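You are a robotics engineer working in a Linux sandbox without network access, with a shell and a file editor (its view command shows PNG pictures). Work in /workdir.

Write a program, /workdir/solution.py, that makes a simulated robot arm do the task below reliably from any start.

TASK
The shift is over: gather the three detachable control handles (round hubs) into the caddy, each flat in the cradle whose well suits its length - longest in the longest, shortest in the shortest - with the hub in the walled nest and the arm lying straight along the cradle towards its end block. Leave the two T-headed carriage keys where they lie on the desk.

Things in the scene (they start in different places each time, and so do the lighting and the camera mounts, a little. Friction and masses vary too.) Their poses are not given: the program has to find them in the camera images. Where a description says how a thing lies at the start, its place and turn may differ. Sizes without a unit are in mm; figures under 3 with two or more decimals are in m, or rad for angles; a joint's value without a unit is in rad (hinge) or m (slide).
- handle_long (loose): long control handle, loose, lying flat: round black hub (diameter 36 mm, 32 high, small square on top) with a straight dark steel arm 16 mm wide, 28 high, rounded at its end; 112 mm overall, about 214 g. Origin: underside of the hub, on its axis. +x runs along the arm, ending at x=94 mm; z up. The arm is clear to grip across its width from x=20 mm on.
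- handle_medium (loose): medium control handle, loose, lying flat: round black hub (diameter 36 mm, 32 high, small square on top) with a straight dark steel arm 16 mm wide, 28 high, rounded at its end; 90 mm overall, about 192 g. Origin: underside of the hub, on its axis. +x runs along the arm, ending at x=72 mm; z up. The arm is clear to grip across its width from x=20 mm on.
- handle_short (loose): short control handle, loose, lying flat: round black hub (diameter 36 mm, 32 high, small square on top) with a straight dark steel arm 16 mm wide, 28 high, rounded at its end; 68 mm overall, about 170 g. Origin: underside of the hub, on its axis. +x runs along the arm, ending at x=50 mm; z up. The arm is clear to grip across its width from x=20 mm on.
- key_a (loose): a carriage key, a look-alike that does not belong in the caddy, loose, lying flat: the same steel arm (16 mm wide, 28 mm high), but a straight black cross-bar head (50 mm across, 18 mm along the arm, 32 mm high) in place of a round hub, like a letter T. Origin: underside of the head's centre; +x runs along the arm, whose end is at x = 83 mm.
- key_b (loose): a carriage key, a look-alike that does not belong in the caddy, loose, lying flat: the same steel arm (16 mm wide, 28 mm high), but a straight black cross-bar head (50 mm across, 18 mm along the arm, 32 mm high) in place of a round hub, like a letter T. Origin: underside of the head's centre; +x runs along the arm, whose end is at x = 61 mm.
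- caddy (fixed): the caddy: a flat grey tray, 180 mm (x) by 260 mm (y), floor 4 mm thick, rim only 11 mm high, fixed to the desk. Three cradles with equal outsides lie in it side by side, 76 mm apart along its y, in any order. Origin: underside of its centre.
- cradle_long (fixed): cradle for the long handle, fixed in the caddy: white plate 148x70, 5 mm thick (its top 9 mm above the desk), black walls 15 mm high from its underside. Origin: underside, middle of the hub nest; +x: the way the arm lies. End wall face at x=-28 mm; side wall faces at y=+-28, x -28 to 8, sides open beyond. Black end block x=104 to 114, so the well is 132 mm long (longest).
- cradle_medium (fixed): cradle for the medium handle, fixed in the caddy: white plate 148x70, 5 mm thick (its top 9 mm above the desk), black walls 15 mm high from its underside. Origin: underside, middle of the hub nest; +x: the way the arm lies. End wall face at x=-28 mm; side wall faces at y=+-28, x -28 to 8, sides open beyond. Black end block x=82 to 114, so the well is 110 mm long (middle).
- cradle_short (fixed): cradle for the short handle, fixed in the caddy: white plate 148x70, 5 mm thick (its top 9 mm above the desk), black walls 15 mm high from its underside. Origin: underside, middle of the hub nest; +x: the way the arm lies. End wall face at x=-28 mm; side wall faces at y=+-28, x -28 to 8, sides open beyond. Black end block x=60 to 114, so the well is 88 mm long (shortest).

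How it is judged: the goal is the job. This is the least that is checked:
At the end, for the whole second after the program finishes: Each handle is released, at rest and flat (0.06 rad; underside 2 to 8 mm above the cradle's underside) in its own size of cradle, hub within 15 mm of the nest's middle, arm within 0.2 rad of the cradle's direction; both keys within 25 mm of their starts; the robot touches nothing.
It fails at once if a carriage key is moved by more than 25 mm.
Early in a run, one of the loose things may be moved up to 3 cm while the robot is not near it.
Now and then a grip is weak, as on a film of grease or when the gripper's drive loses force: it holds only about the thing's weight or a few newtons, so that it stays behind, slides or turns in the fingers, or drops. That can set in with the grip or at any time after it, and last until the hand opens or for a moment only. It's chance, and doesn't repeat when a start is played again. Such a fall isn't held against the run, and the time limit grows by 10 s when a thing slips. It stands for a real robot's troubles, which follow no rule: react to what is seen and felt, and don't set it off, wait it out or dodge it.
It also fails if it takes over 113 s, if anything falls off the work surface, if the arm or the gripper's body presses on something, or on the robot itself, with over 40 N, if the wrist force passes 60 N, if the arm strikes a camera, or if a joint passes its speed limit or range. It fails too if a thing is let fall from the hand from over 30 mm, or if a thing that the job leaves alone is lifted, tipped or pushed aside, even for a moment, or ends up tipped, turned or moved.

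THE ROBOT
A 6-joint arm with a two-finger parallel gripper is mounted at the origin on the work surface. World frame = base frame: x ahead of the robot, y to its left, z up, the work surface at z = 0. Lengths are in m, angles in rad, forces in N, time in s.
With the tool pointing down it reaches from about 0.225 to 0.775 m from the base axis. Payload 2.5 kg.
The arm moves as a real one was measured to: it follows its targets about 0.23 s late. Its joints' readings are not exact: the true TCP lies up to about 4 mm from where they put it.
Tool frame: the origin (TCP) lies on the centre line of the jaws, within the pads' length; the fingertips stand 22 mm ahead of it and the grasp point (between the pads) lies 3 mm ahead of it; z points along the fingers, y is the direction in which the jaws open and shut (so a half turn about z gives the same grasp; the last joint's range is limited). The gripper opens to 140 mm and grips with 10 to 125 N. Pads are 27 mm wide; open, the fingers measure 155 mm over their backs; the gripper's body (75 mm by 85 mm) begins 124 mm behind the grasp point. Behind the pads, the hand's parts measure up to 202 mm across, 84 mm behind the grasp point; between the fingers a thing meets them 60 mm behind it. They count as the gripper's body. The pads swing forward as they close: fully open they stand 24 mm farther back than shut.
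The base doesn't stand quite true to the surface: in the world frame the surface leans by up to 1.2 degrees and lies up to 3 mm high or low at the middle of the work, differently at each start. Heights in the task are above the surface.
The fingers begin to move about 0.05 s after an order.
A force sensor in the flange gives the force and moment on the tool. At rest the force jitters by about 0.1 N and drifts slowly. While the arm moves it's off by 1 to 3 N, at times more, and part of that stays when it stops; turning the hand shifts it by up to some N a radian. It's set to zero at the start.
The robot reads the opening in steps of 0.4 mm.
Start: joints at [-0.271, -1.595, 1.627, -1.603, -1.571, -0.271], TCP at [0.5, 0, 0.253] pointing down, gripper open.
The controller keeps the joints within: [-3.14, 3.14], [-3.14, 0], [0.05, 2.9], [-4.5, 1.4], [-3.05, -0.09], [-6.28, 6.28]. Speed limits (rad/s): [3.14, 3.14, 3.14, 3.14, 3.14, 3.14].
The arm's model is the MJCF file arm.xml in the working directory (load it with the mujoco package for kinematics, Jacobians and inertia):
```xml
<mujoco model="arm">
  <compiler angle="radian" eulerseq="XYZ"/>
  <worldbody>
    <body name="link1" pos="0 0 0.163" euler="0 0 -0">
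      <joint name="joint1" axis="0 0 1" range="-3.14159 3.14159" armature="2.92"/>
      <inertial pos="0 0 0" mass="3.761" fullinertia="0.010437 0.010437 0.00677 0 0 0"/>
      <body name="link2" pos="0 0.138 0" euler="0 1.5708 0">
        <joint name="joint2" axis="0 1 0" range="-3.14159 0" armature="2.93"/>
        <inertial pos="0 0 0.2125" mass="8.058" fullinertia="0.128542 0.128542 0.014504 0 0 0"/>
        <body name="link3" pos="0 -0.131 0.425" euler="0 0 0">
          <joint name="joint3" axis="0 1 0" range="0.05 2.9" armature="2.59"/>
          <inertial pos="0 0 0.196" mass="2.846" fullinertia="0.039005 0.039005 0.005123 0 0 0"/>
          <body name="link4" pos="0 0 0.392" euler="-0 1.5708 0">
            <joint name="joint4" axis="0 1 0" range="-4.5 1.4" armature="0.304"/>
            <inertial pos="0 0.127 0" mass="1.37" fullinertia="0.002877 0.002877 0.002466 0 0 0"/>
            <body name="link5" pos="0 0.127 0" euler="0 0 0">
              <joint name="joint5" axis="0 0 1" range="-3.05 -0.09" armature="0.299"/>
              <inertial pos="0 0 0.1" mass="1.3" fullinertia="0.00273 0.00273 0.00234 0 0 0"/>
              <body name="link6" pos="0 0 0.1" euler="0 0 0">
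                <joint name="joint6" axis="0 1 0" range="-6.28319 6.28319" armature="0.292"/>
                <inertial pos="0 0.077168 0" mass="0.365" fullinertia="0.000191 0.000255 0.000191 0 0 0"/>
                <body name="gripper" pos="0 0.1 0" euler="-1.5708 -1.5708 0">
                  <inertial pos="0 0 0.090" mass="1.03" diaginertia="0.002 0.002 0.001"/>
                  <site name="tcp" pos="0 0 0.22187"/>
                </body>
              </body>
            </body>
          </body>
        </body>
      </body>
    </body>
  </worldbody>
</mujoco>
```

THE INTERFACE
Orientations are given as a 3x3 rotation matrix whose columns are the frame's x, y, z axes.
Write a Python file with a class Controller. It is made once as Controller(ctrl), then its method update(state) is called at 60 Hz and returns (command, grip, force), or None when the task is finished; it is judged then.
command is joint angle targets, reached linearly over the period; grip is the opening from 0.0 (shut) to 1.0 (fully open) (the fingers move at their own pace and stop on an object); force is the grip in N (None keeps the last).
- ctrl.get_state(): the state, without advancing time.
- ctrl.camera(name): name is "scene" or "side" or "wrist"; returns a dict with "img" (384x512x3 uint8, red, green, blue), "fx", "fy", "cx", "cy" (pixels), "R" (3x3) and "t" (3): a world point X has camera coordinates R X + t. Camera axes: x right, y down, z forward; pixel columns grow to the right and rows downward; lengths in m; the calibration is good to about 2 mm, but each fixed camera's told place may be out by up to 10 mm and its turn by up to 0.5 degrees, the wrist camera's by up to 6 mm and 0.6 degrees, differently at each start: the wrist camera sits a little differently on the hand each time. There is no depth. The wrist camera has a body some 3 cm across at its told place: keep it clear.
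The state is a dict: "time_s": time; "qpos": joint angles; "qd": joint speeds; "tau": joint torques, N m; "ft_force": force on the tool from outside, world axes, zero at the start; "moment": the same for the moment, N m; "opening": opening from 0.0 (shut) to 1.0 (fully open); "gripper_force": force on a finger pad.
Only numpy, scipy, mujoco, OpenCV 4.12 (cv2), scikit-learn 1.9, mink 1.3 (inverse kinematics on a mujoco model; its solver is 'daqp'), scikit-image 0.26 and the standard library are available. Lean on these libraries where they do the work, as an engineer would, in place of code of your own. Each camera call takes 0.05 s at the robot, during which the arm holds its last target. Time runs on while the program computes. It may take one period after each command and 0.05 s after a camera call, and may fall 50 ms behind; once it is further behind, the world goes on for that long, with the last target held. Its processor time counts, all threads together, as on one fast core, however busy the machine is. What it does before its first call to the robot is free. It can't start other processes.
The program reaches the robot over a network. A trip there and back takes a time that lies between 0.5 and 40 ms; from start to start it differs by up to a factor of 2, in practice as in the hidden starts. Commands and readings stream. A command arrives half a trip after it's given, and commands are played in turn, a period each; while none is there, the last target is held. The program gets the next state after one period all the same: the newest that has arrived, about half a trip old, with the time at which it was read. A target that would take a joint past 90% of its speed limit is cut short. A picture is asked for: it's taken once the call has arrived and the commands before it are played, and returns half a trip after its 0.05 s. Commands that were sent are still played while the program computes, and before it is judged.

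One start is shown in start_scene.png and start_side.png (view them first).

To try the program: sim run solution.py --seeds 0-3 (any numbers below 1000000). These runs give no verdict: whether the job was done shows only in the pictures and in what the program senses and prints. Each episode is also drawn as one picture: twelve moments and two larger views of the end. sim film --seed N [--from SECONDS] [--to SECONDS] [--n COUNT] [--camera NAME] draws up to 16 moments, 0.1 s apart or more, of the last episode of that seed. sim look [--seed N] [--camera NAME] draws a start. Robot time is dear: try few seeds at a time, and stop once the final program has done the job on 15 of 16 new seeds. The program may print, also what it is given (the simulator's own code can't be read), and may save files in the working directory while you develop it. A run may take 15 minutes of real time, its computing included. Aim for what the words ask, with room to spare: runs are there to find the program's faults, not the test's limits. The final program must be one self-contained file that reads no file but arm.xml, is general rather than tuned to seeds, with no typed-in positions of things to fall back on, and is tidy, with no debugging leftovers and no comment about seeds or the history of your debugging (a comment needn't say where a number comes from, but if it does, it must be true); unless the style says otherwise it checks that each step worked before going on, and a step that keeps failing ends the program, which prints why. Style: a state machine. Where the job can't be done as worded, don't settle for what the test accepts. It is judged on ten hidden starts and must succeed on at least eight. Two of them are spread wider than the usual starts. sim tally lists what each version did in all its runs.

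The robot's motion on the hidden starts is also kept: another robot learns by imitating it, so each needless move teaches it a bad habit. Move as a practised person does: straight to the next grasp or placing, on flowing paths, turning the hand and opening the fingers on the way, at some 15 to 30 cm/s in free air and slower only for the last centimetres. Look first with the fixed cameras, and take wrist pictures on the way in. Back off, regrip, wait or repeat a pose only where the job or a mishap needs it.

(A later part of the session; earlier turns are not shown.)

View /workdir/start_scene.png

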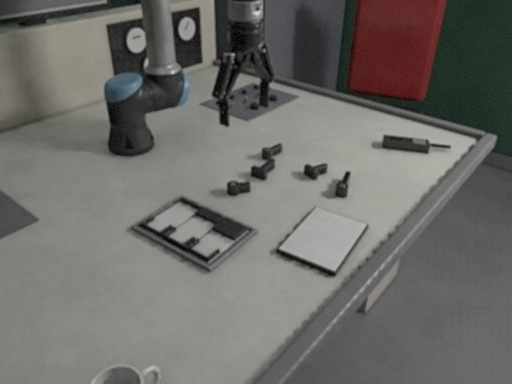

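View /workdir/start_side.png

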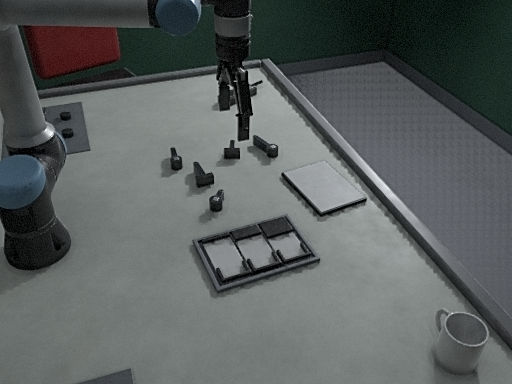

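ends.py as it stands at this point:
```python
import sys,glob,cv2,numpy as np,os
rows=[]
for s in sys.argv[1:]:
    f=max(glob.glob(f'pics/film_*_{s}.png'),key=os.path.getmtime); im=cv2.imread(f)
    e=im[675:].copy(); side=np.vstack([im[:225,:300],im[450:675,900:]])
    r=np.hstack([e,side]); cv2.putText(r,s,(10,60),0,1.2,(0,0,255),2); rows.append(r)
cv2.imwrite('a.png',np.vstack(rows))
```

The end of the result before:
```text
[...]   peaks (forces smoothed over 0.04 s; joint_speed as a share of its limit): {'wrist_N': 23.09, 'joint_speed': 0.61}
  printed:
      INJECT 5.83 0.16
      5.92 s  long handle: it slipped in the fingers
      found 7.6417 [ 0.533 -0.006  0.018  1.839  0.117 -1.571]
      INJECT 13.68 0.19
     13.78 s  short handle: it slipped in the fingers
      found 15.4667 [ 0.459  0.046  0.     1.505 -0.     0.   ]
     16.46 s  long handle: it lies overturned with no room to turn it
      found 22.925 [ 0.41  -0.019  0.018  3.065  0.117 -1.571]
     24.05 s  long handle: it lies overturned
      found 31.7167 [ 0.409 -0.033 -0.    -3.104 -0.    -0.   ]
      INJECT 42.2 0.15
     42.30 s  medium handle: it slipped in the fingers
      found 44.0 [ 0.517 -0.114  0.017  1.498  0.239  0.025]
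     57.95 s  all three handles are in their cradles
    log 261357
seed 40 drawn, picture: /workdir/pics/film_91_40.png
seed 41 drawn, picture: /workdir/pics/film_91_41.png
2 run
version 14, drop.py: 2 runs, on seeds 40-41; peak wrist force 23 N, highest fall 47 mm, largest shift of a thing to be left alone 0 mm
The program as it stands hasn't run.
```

```bash
cd /workdir; sed -i 's/r.uniform(.13,.2)/r.uniform(.075,.105)/' drop.py; sim run drop.py --seeds 42; sim tally | tail -2
```

```text
seed 42: ran (36.75 s, 2.95 s of it while the program computed)
  peaks (forces smoothed over 0.04 s; joint_speed as a share of its limit): {'wrist_N': 13.1, 'joint_speed': 0.59}
  printed:
      INJECT 5.13 0.1
      5.23 s  long handle: it slipped in the fingers
      INJECT 15.73 0.1
     15.83 s  short handle: it slipped in the fingers
      INJECT 25.62 0.1
     25.73 s  medium handle: it slipped in the fingers
      found 27.4583 [ 0.624 -0.053 -0.     1.784  0.     0.   ]
     35.08 s  all three handles are in their cradles
    log 642660
seed 42 drawn, picture: /workdir/pics/film_92_42.png
1 run
version 15, drop.py: 1 runs, on seeds 42; peak wrist force 13 N, highest fall 51 mm, largest shift of a thing to be left alone 0 mm
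The program as it stands hasn't run.
```

```bash
cd /workdir; sed -i 's/r.uniform(.075,.105)/.095/; s/FRAC=(.25,.6)/FRAC=(.3,.4)/' drop.py; cat >> drop.py <<'E'
MAX_TILT = -1
_cg = Scene.check_grip
def _blind(s, view, thorough):
    t, m = _cg(s, view, thorough)
    if thorough: print('  thorough', m, t[s.held].round(3))
    return (t, Match(0, 0.)) if thorough and s.held == 'long' else (t, m)
Scene.check_grip = _blind
E
sim run drop.py --seeds 205; sim tally | tail -2
```

```text
seed 205: ran (76.86 s, 6.52 s of it while the program computed)
  peaks (forces smoothed over 0.04 s; joint_speed as a share of its limit): {'wrist_N': 17.69, 'joint_speed': 0.59}
  printed:
      INJECT 6.13 0.09
      6.22 s  short handle: it slipped in the fingers
      thorough Match(count=48, share=0.9791666666666666) [-0.027 -0.    -0.052  0.    -0.328  0.   ]
      lay_down 7.45 [-0.027 -0.    -0.052  0.    -0.328  0.   ] [0.405 0.22 ]
      found 14.2 [ 0.376  0.204 -0.     0.506  0.     0.   ]
      INJECT 26.33 0.09
     26.42 s  medium handle: it slipped in the fingers
      thorough Match(count=64, share=0.984375) [-0.03   0.    -0.052 -0.    -0.182 -0.   ]
      lay_down 27.6 [-0.03   0.    -0.052 -0.    -0.182 -0.   ] [ 0.555 -0.005]
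      found 34.6167 [ 0.589 -0.005  0.     3.142 -0.     0.   ]
      INJECT 39.6 0.09
     39.68 s  long handle: it slipped in the fingers
      thorough Match(count=63, share=0.9682539682539683) [-0.031  0.    -0.053 -0.001 -0.131 -0.   ]
      lay_down 40.9167 [ 0.008  0.    -0.054  0.    -1.4    0.   ] [0.405 0.22 ]
      found 50.05 [ 0.387  0.21   0.     0.505  0.    -0.   ]
     53.82 s  long handle: it slipped in the fingers
     56.58 s  long handle: it slipped in the fingers
      thorough Match(count=63, share=0.9682539682539683) [-0.032  0.    -0.053 -0.001 -0.094 -0.   ]
      lay_down 57.8333 [ 0.008  0.    -0.054  0.    -1.4    0.   ] [0.405 0.22 ]
     58.53 s  long handle: it slipped in the fingers
      found 59.9833 [ 0.388  0.21  -0.     0.517 -0.    -0.   ]
     75.16 s  all three handles are in their cradles
    log 628410
seed 205 drawn, picture: /workdir/pics/film_93_205.png
1 run
version 16, drop.py: 1 runs, on seeds 205; peak wrist force 18 N, highest fall 1 mm, largest shift of a thing to be left alone 0 mm
The program as it stands hasn't run.
```

```bash
cd /workdir; cat p1_head.py p2_see.py p3_act.py | cmp - solution.py; awk 'length>110' solution.py; sim run solution.py --seeds 300-303 | grep -v drawn; python ends.py 300 301 302 303; sim tally | tail -1
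```

View /workdir/a.png

```text
seed 300: ran (33.33 s, 1.18 s of it while the program computed)
  peaks (forces smoothed over 0.04 s; joint_speed as a share of its limit): {'wrist_N': 15.81, 'joint_speed': 0.58}
  printed:
     12.57 s  medium handle: it slipped in the fingers
     17.07 s  long handle: it slipped in the fingers
     31.79 s  all three handles are in their cradles
seed 301: ran (29.62 s, 1.14 s of it while the program computed)
  peaks (forces smoothed over 0.04 s; joint_speed as a share of its limit): {'wrist_N': 21.4, 'joint_speed': 0.45}
  printed:
     20.93 s  long handle: it slipped in the fingers
     28.05 s  all three handles are in their cradles
seed 302: ran (25.76 s, 1.23 s of it while the program computed)
  peaks (forces smoothed over 0.04 s; joint_speed as a share of its limit): {'wrist_N': 16.05, 'joint_speed': 0.43}
  printed:
     24.18 s  all three handles are in their cradles
seed 303: ran (28.55 s, 1.23 s of it while the program computed)
  peaks (forces smoothed over 0.04 s; joint_speed as a share of its limit): {'wrist_N': 21.65, 'joint_speed': 0.49}
  printed:
     26.99 s  all three handles are in their cradles
4 run
version 17, solution.py as it stands: 4 runs, on seeds 300-303; peak wrist force 22 N, highest fall 0 mm, largest shift of a thing to be left alone 0 mm
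```

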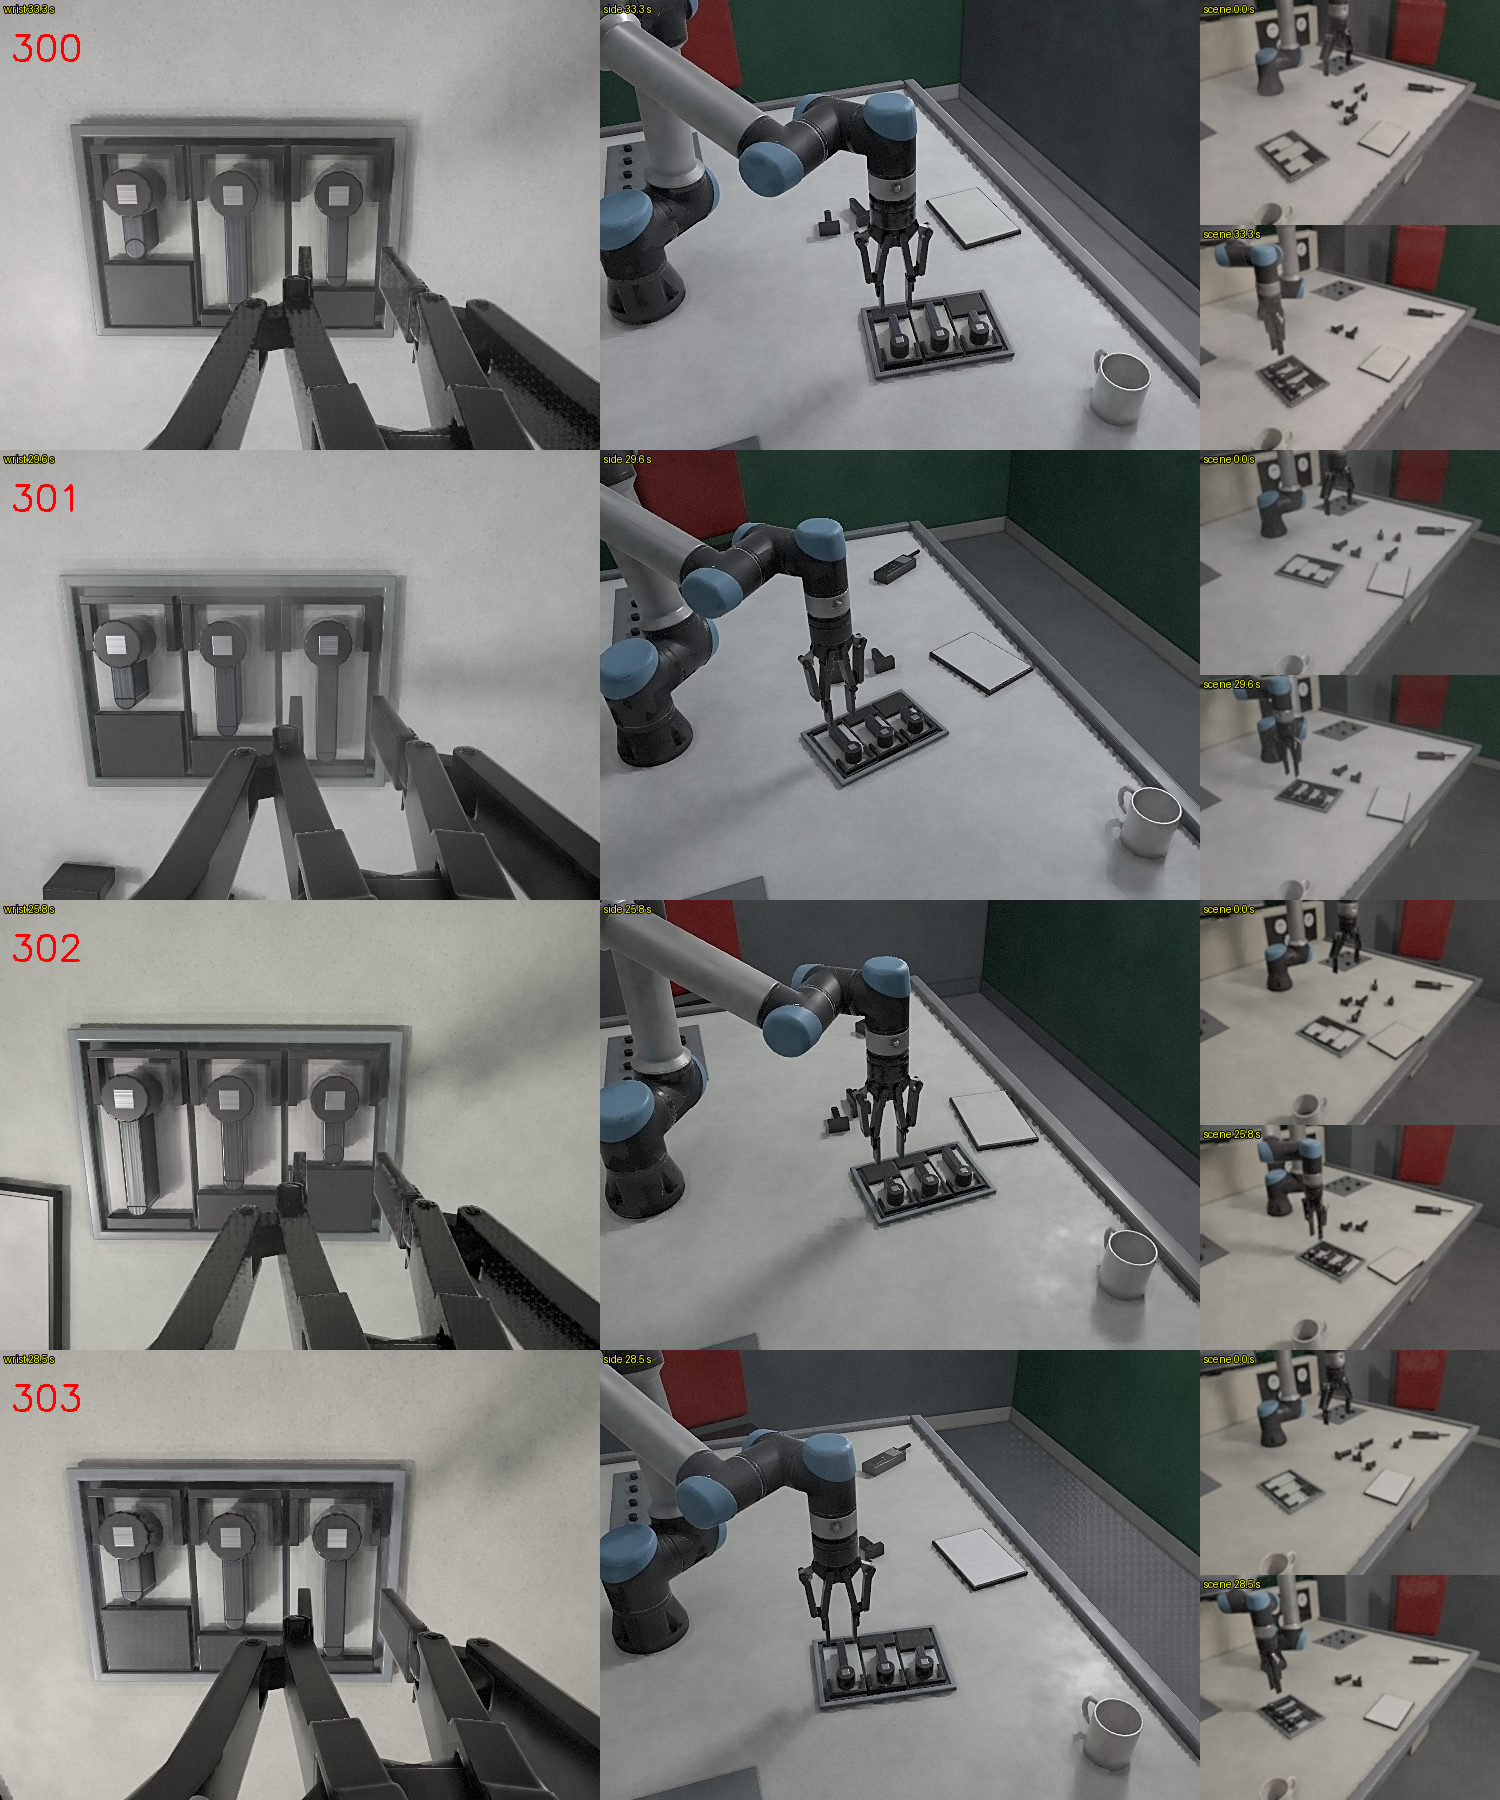

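```bash
cd /workdir; sim run solution.py --seeds 304-307 | grep -v drawn; python ends.py 304 305 306 307; sim tally | tail -1
```

View /workdir/a.png

```text
seed 304: ran (26.09 s, 1.16 s of it while the program computed)
  peaks (forces smoothed over 0.04 s; joint_speed as a share of its limit): {'wrist_N': 16.44, 'joint_speed': 0.53}
  printed:
     24.52 s  all three handles are in their cradles
seed 305: ran (25.42 s, 1.02 s of it while the program computed)
  peaks (forces smoothed over 0.04 s; joint_speed as a share of its limit): {'wrist_N': 19.76, 'joint_speed': 0.55}
  printed:
     23.83 s  all three handles are in their cradles
seed 306: ran (27.32 s, 1.18 s of it while the program computed)
  peaks (forces smoothed over 0.04 s; joint_speed as a share of its limit): {'wrist_N': 12.74, 'joint_speed': 0.53}
  printed:
     25.73 s  all three handles are in their cradles
seed 307: ran (23.13 s, 0.95 s of it while the program computed)
  peaks (forces smoothed over 0.04 s; joint_speed as a share of its limit): {'wrist_N': 16.6, 'joint_speed': 0.58}
  printed:
     21.59 s  all three handles are in their cradles
4 run
version 17, solution.py as it stands: 8 runs, on seeds 300-307; peak wrist force 22 N, highest fall 0 mm, largest shift of a thing to be left alone 0 mm
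```

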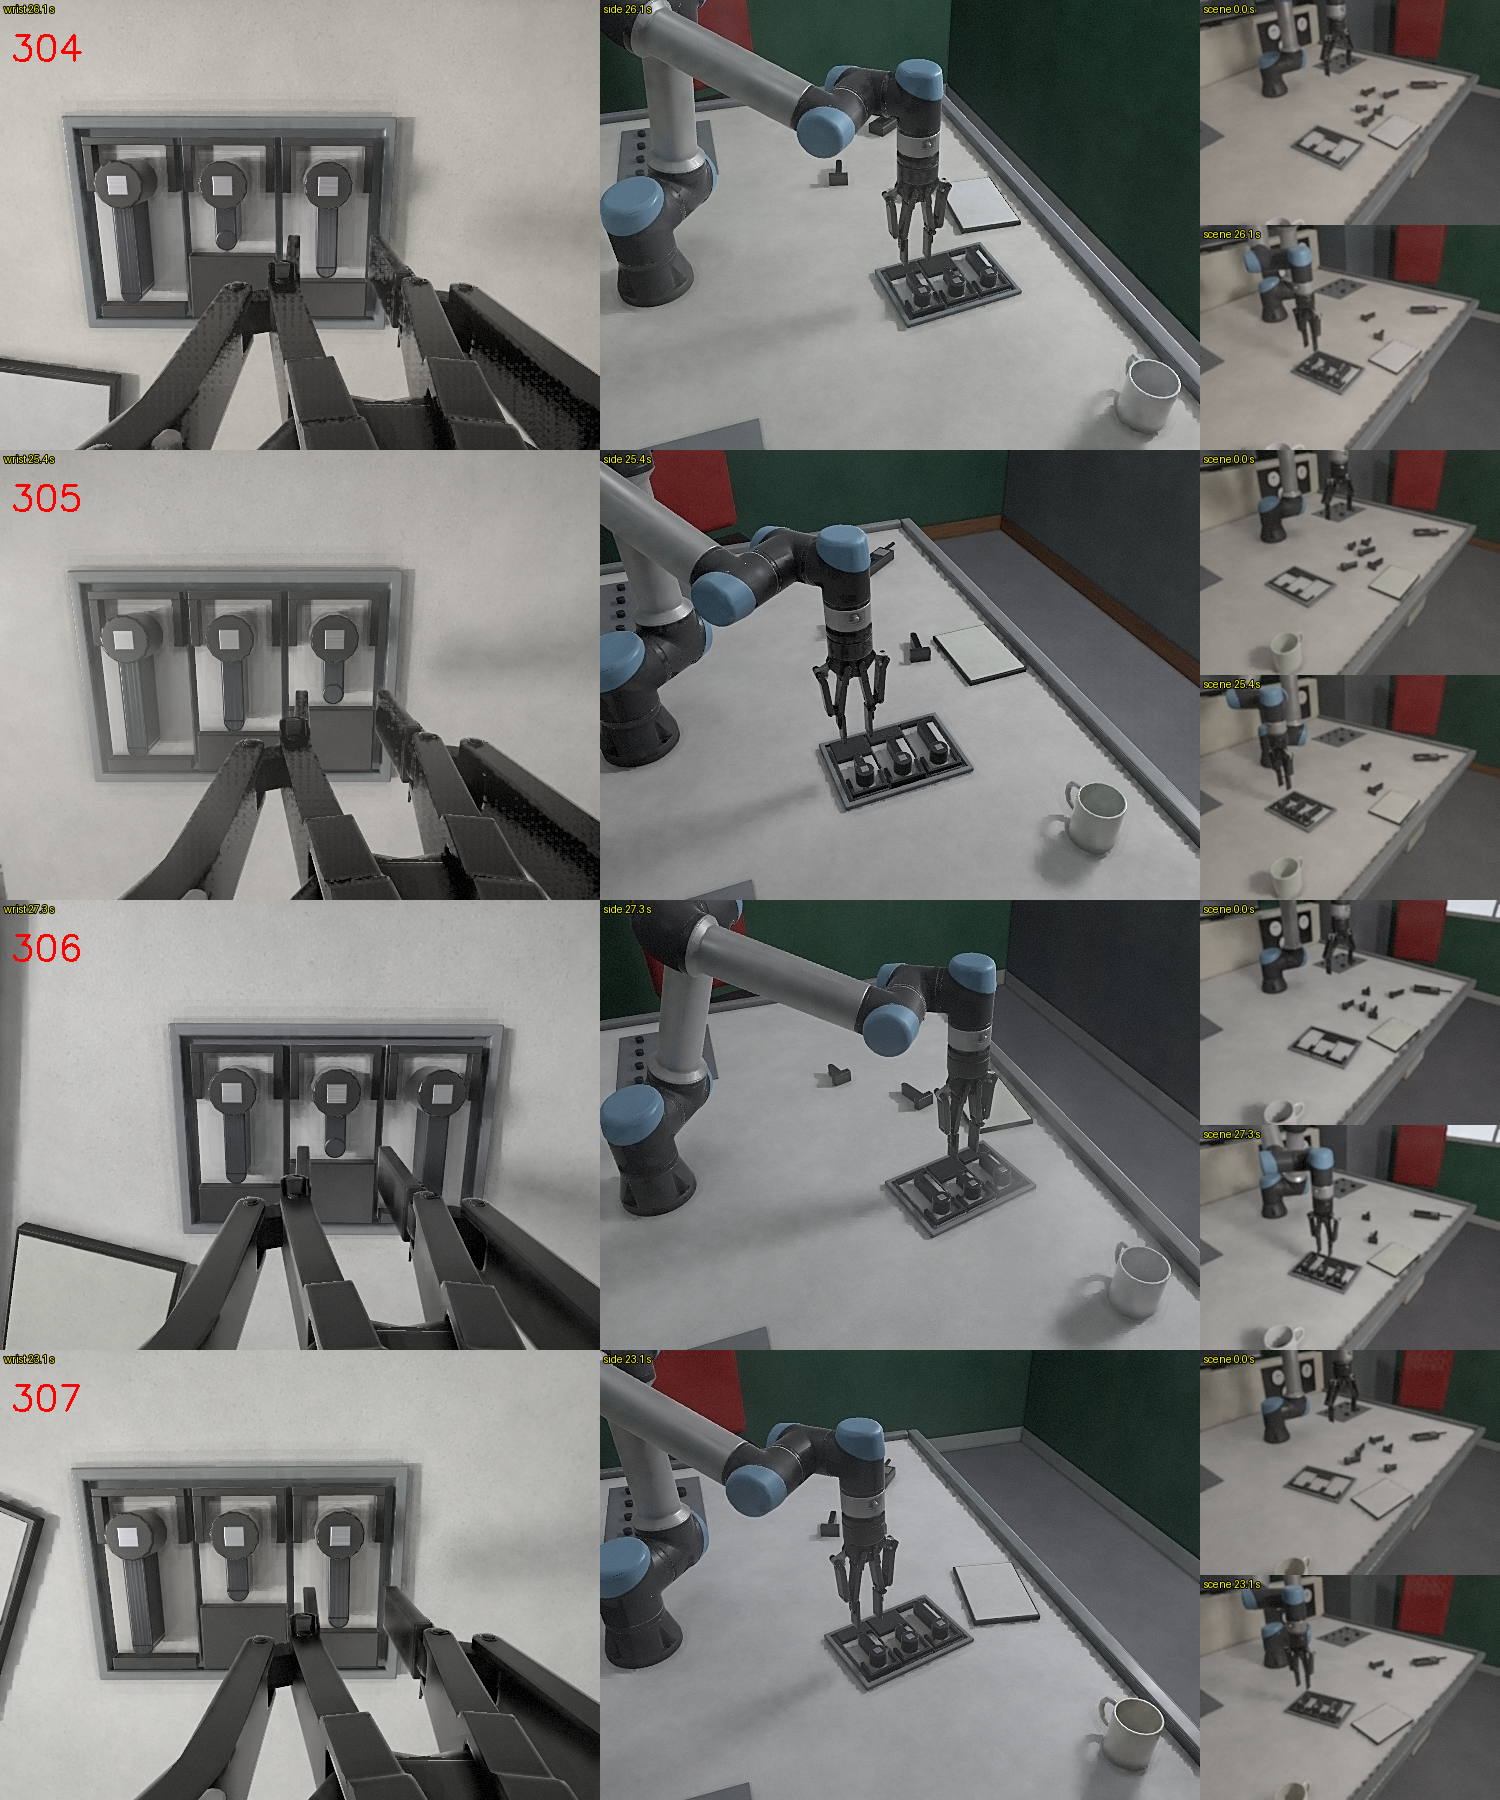

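```bash
cd /workdir; sim run solution.py --seeds 308-311 | grep -v drawn; python ends.py 308 309 310 311; sim tally | tail -1
```

View /workdir/a.png

```text
seed 308: ran (25.33 s, 1.27 s of it while the program computed)
  peaks (forces smoothed over 0.04 s; joint_speed as a share of its limit): {'wrist_N': 20.33, 'joint_speed': 0.5}
  printed:
     23.76 s  all three handles are in their cradles
seed 309: ran (27.74 s, 1.16 s of it while the program computed)
  peaks (forces smoothed over 0.04 s; joint_speed as a share of its limit): {'wrist_N': 16.5, 'joint_speed': 0.56}
  printed:
     26.21 s  all three handles are in their cradles
seed 310: ran (25.44 s, 1.21 s of it while the program computed)
  peaks (forces smoothed over 0.04 s; joint_speed as a share of its limit): {'wrist_N': 21.3, 'joint_speed': 0.45}
  printed:
     23.88 s  all three handles are in their cradles
seed 311: ran (27.29 s, 1.28 s of it while the program computed)
  peaks (forces smoothed over 0.04 s; joint_speed as a share of its limit): {'wrist_N': 25.17, 'joint_speed': 0.62}
  printed:
     25.70 s  all three handles are in their cradles
4 run
version 17, solution.py as it stands: 12 runs, on seeds 300-311; peak wrist force 25 N, highest fall 0 mm, largest shift of a thing to be left alone 0 mm
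```

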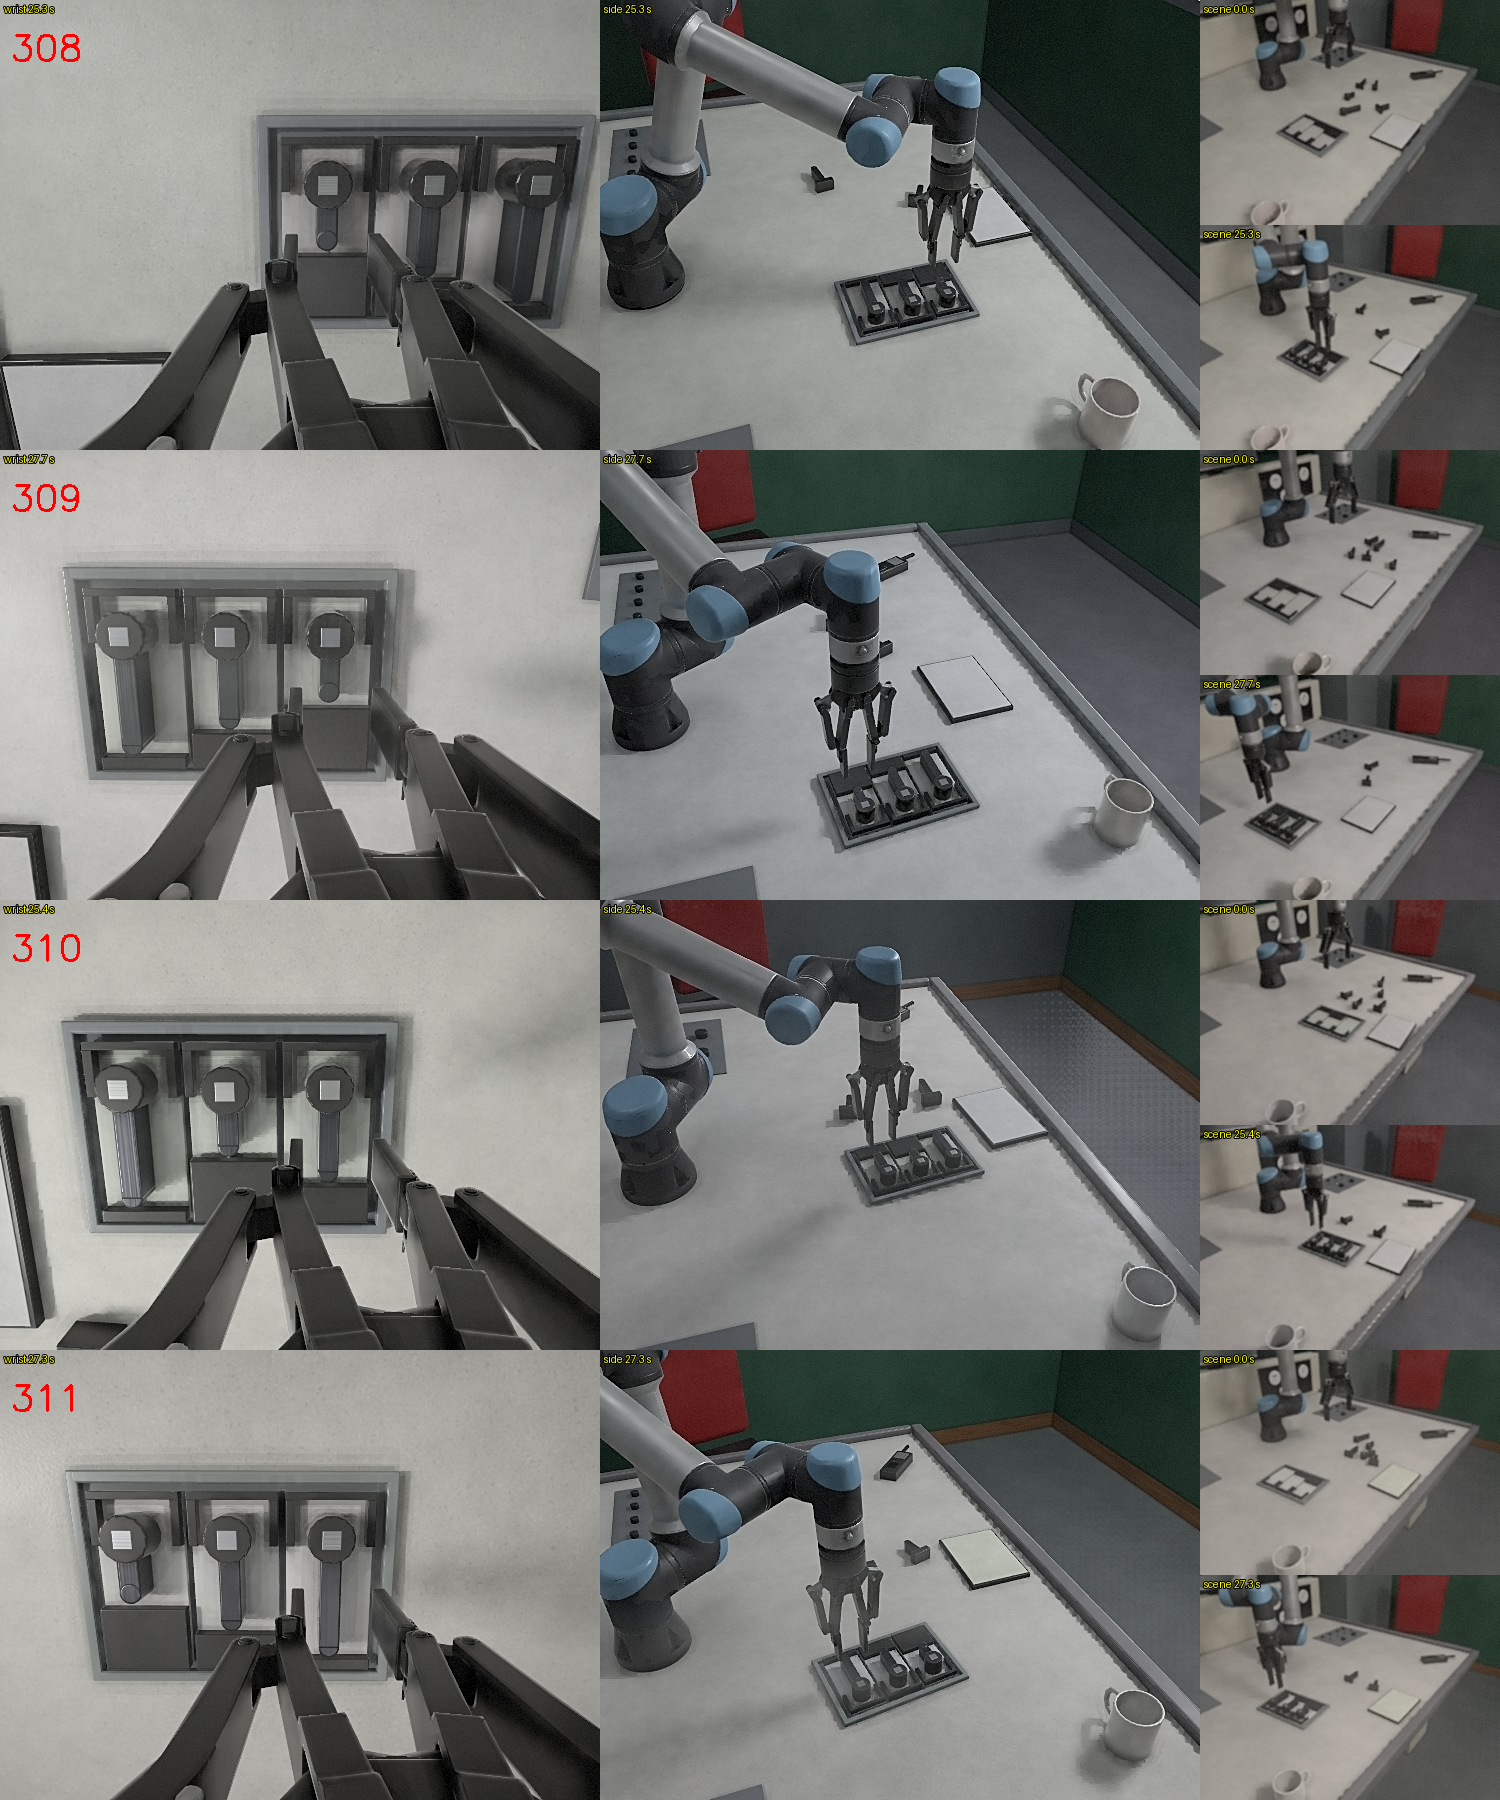

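```bash
cd /workdir; sim run solution.py --seeds 312-315 | grep -v drawn; python ends.py 312 313 314 315; sim tally | tail -7; grep -n -i "seed\|debug\|dbg\|open(\|pickle" solution.py; wc -l solution.py
```

View /workdir/a.png

```text
seed 312: ran (30.49 s, 1.15 s of it while the program computed)
  peaks (forces smoothed over 0.04 s; joint_speed as a share of its limit): {'wrist_N': 19.54, 'joint_speed': 0.55}
  printed:
      4.94 s  short handle: it slipped in the fingers
     28.90 s  all three handles are in their cradles
seed 313: ran (26.06 s, 1.16 s of it while the program computed)
  peaks (forces smoothed over 0.04 s; joint_speed as a share of its limit): {'wrist_N': 17.45, 'joint_speed': 0.65}
  printed:
     24.50 s  all three handles are in their cradles
seed 314: ran (27.01 s, 1.16 s of it while the program computed)
  peaks (forces smoothed over 0.04 s; joint_speed as a share of its limit): {'wrist_N': 17.38, 'joint_speed': 0.44}
  printed:
     25.43 s  all three handles are in their cradles
seed 315: ran (23.79 s, 1.11 s of it while the program computed)
  peaks (forces smoothed over 0.04 s; joint_speed as a share of its limit): {'wrist_N': 18.84, 'joint_speed': 0.53}
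  printed:
     22.20 s  all three handles are in their cradles
4 run
version 11, drop.py: 3 runs, on seeds 37-39; peak wrist force 28 N, highest fall 52 mm, largest shift of a thing to be left alone 0 mm
version 12, solution.py: 16 runs, on seeds 200-215; peak wrist force 22 N, highest fall 0 mm, largest shift of a thing to be left alone 6 mm
version 13, dev.py: 1 runs, on seeds 205; peak wrist force 17 N, highest fall 0 mm, largest shift of a thing to be left alone 0 mm
version 14, drop.py: 2 runs, on seeds 40-41; peak wrist force 23 N, highest fall 47 mm, largest shift of a thing to be left alone 0 mm
version 15, drop.py: 1 runs, on seeds 42; peak wrist force 13 N, highest fall 51 mm, largest shift of a thing to be left alone 0 mm
version 16, drop.py: 1 runs, on seeds 205; peak wrist force 18 N, highest fall 1 mm, largest shift of a thing to be left alone 0 mm
version 17, solution.py as it stands: 16 runs, on seeds 300-315; peak wrist force 25 N, highest fall 0 mm, largest shift of a thing to be left alone 0 mm
1506 solution.py
```

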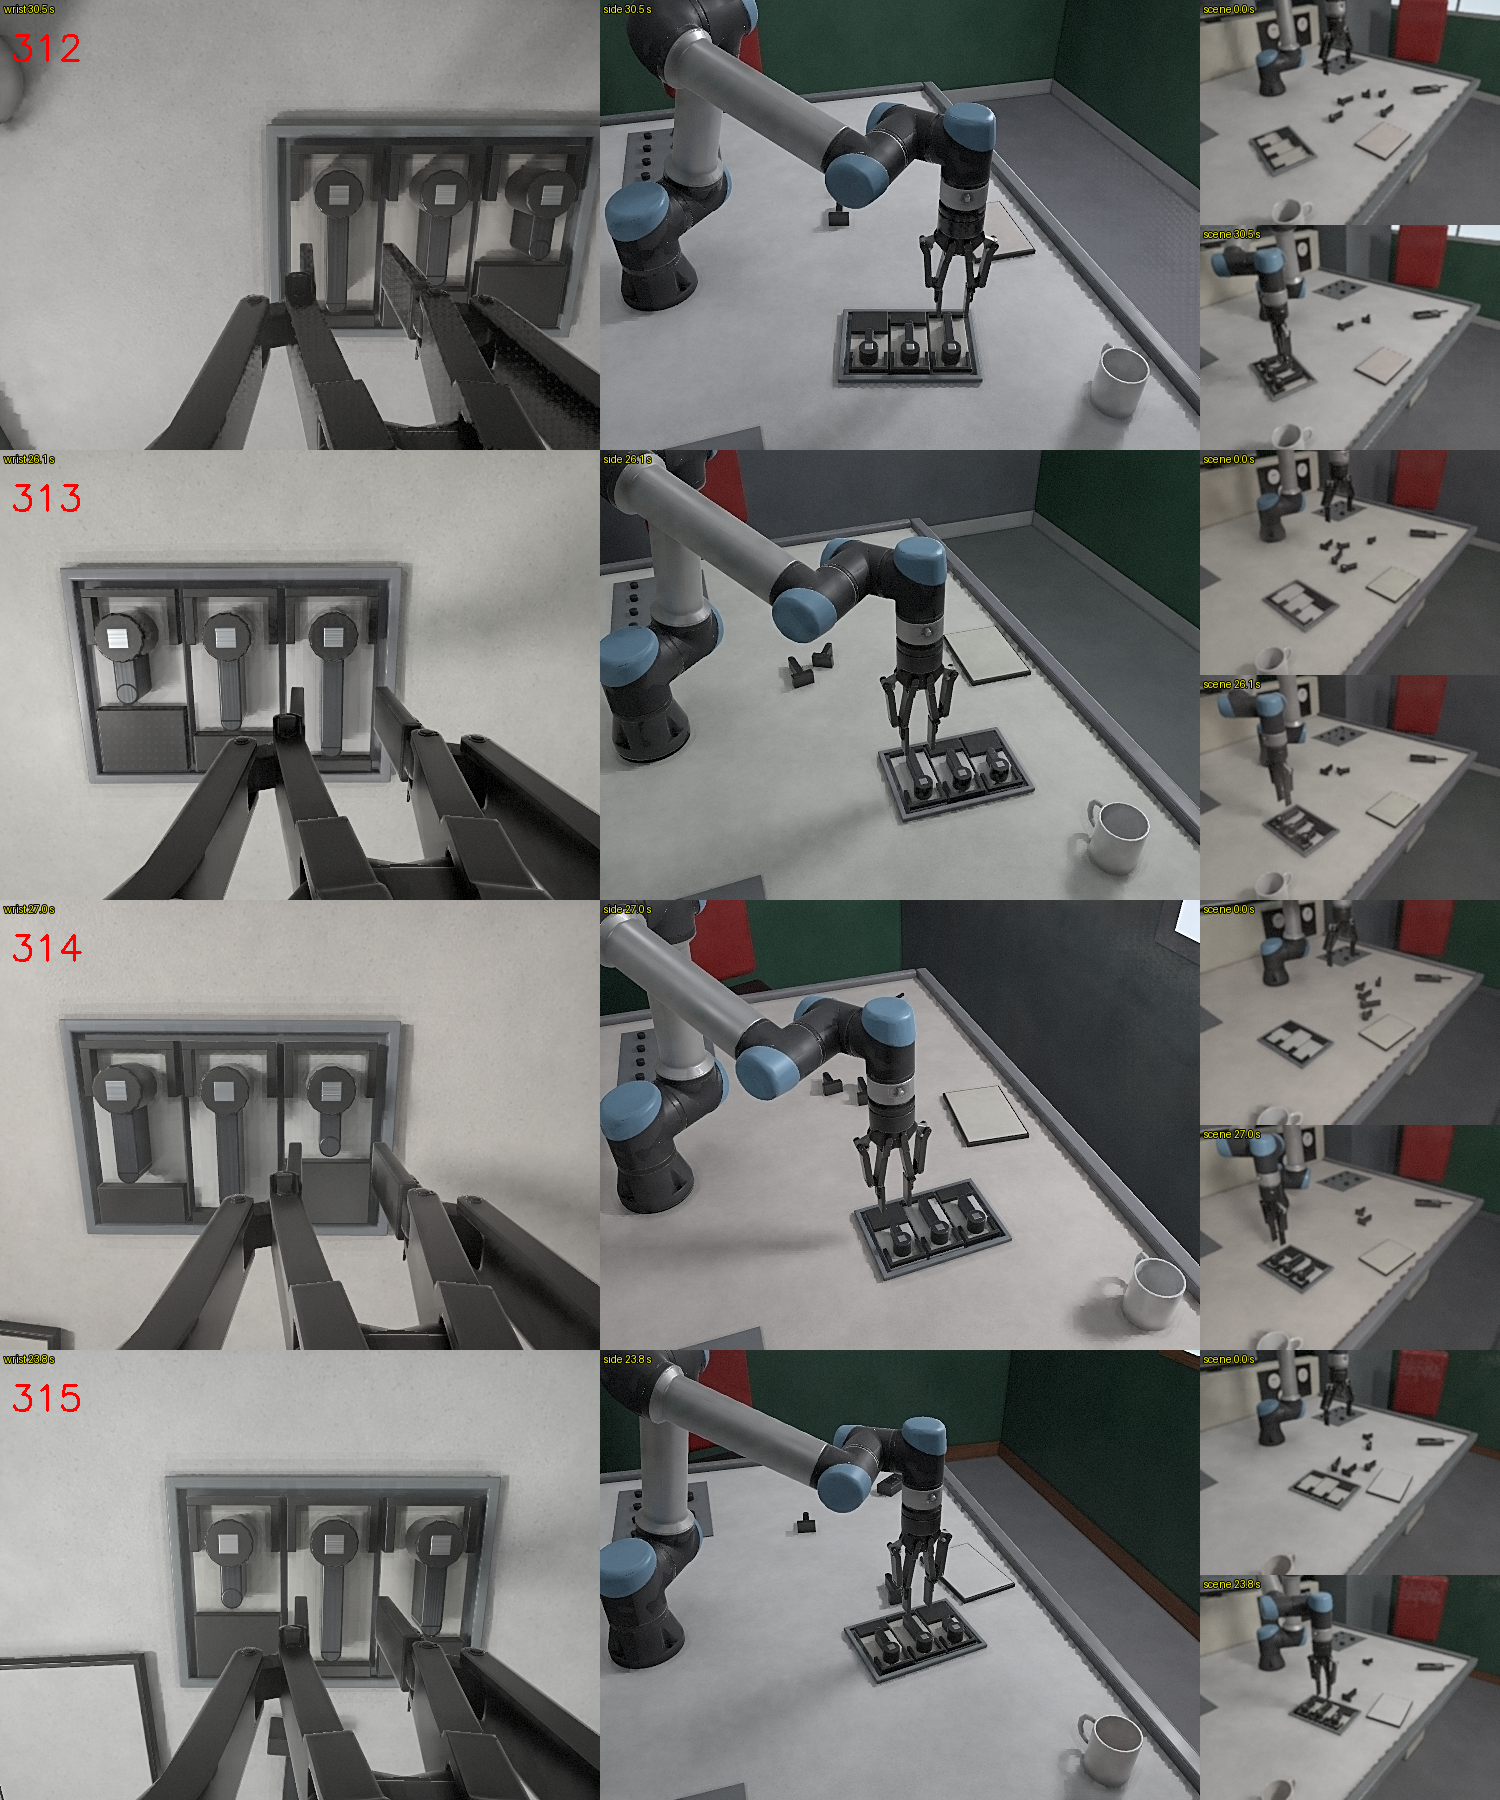

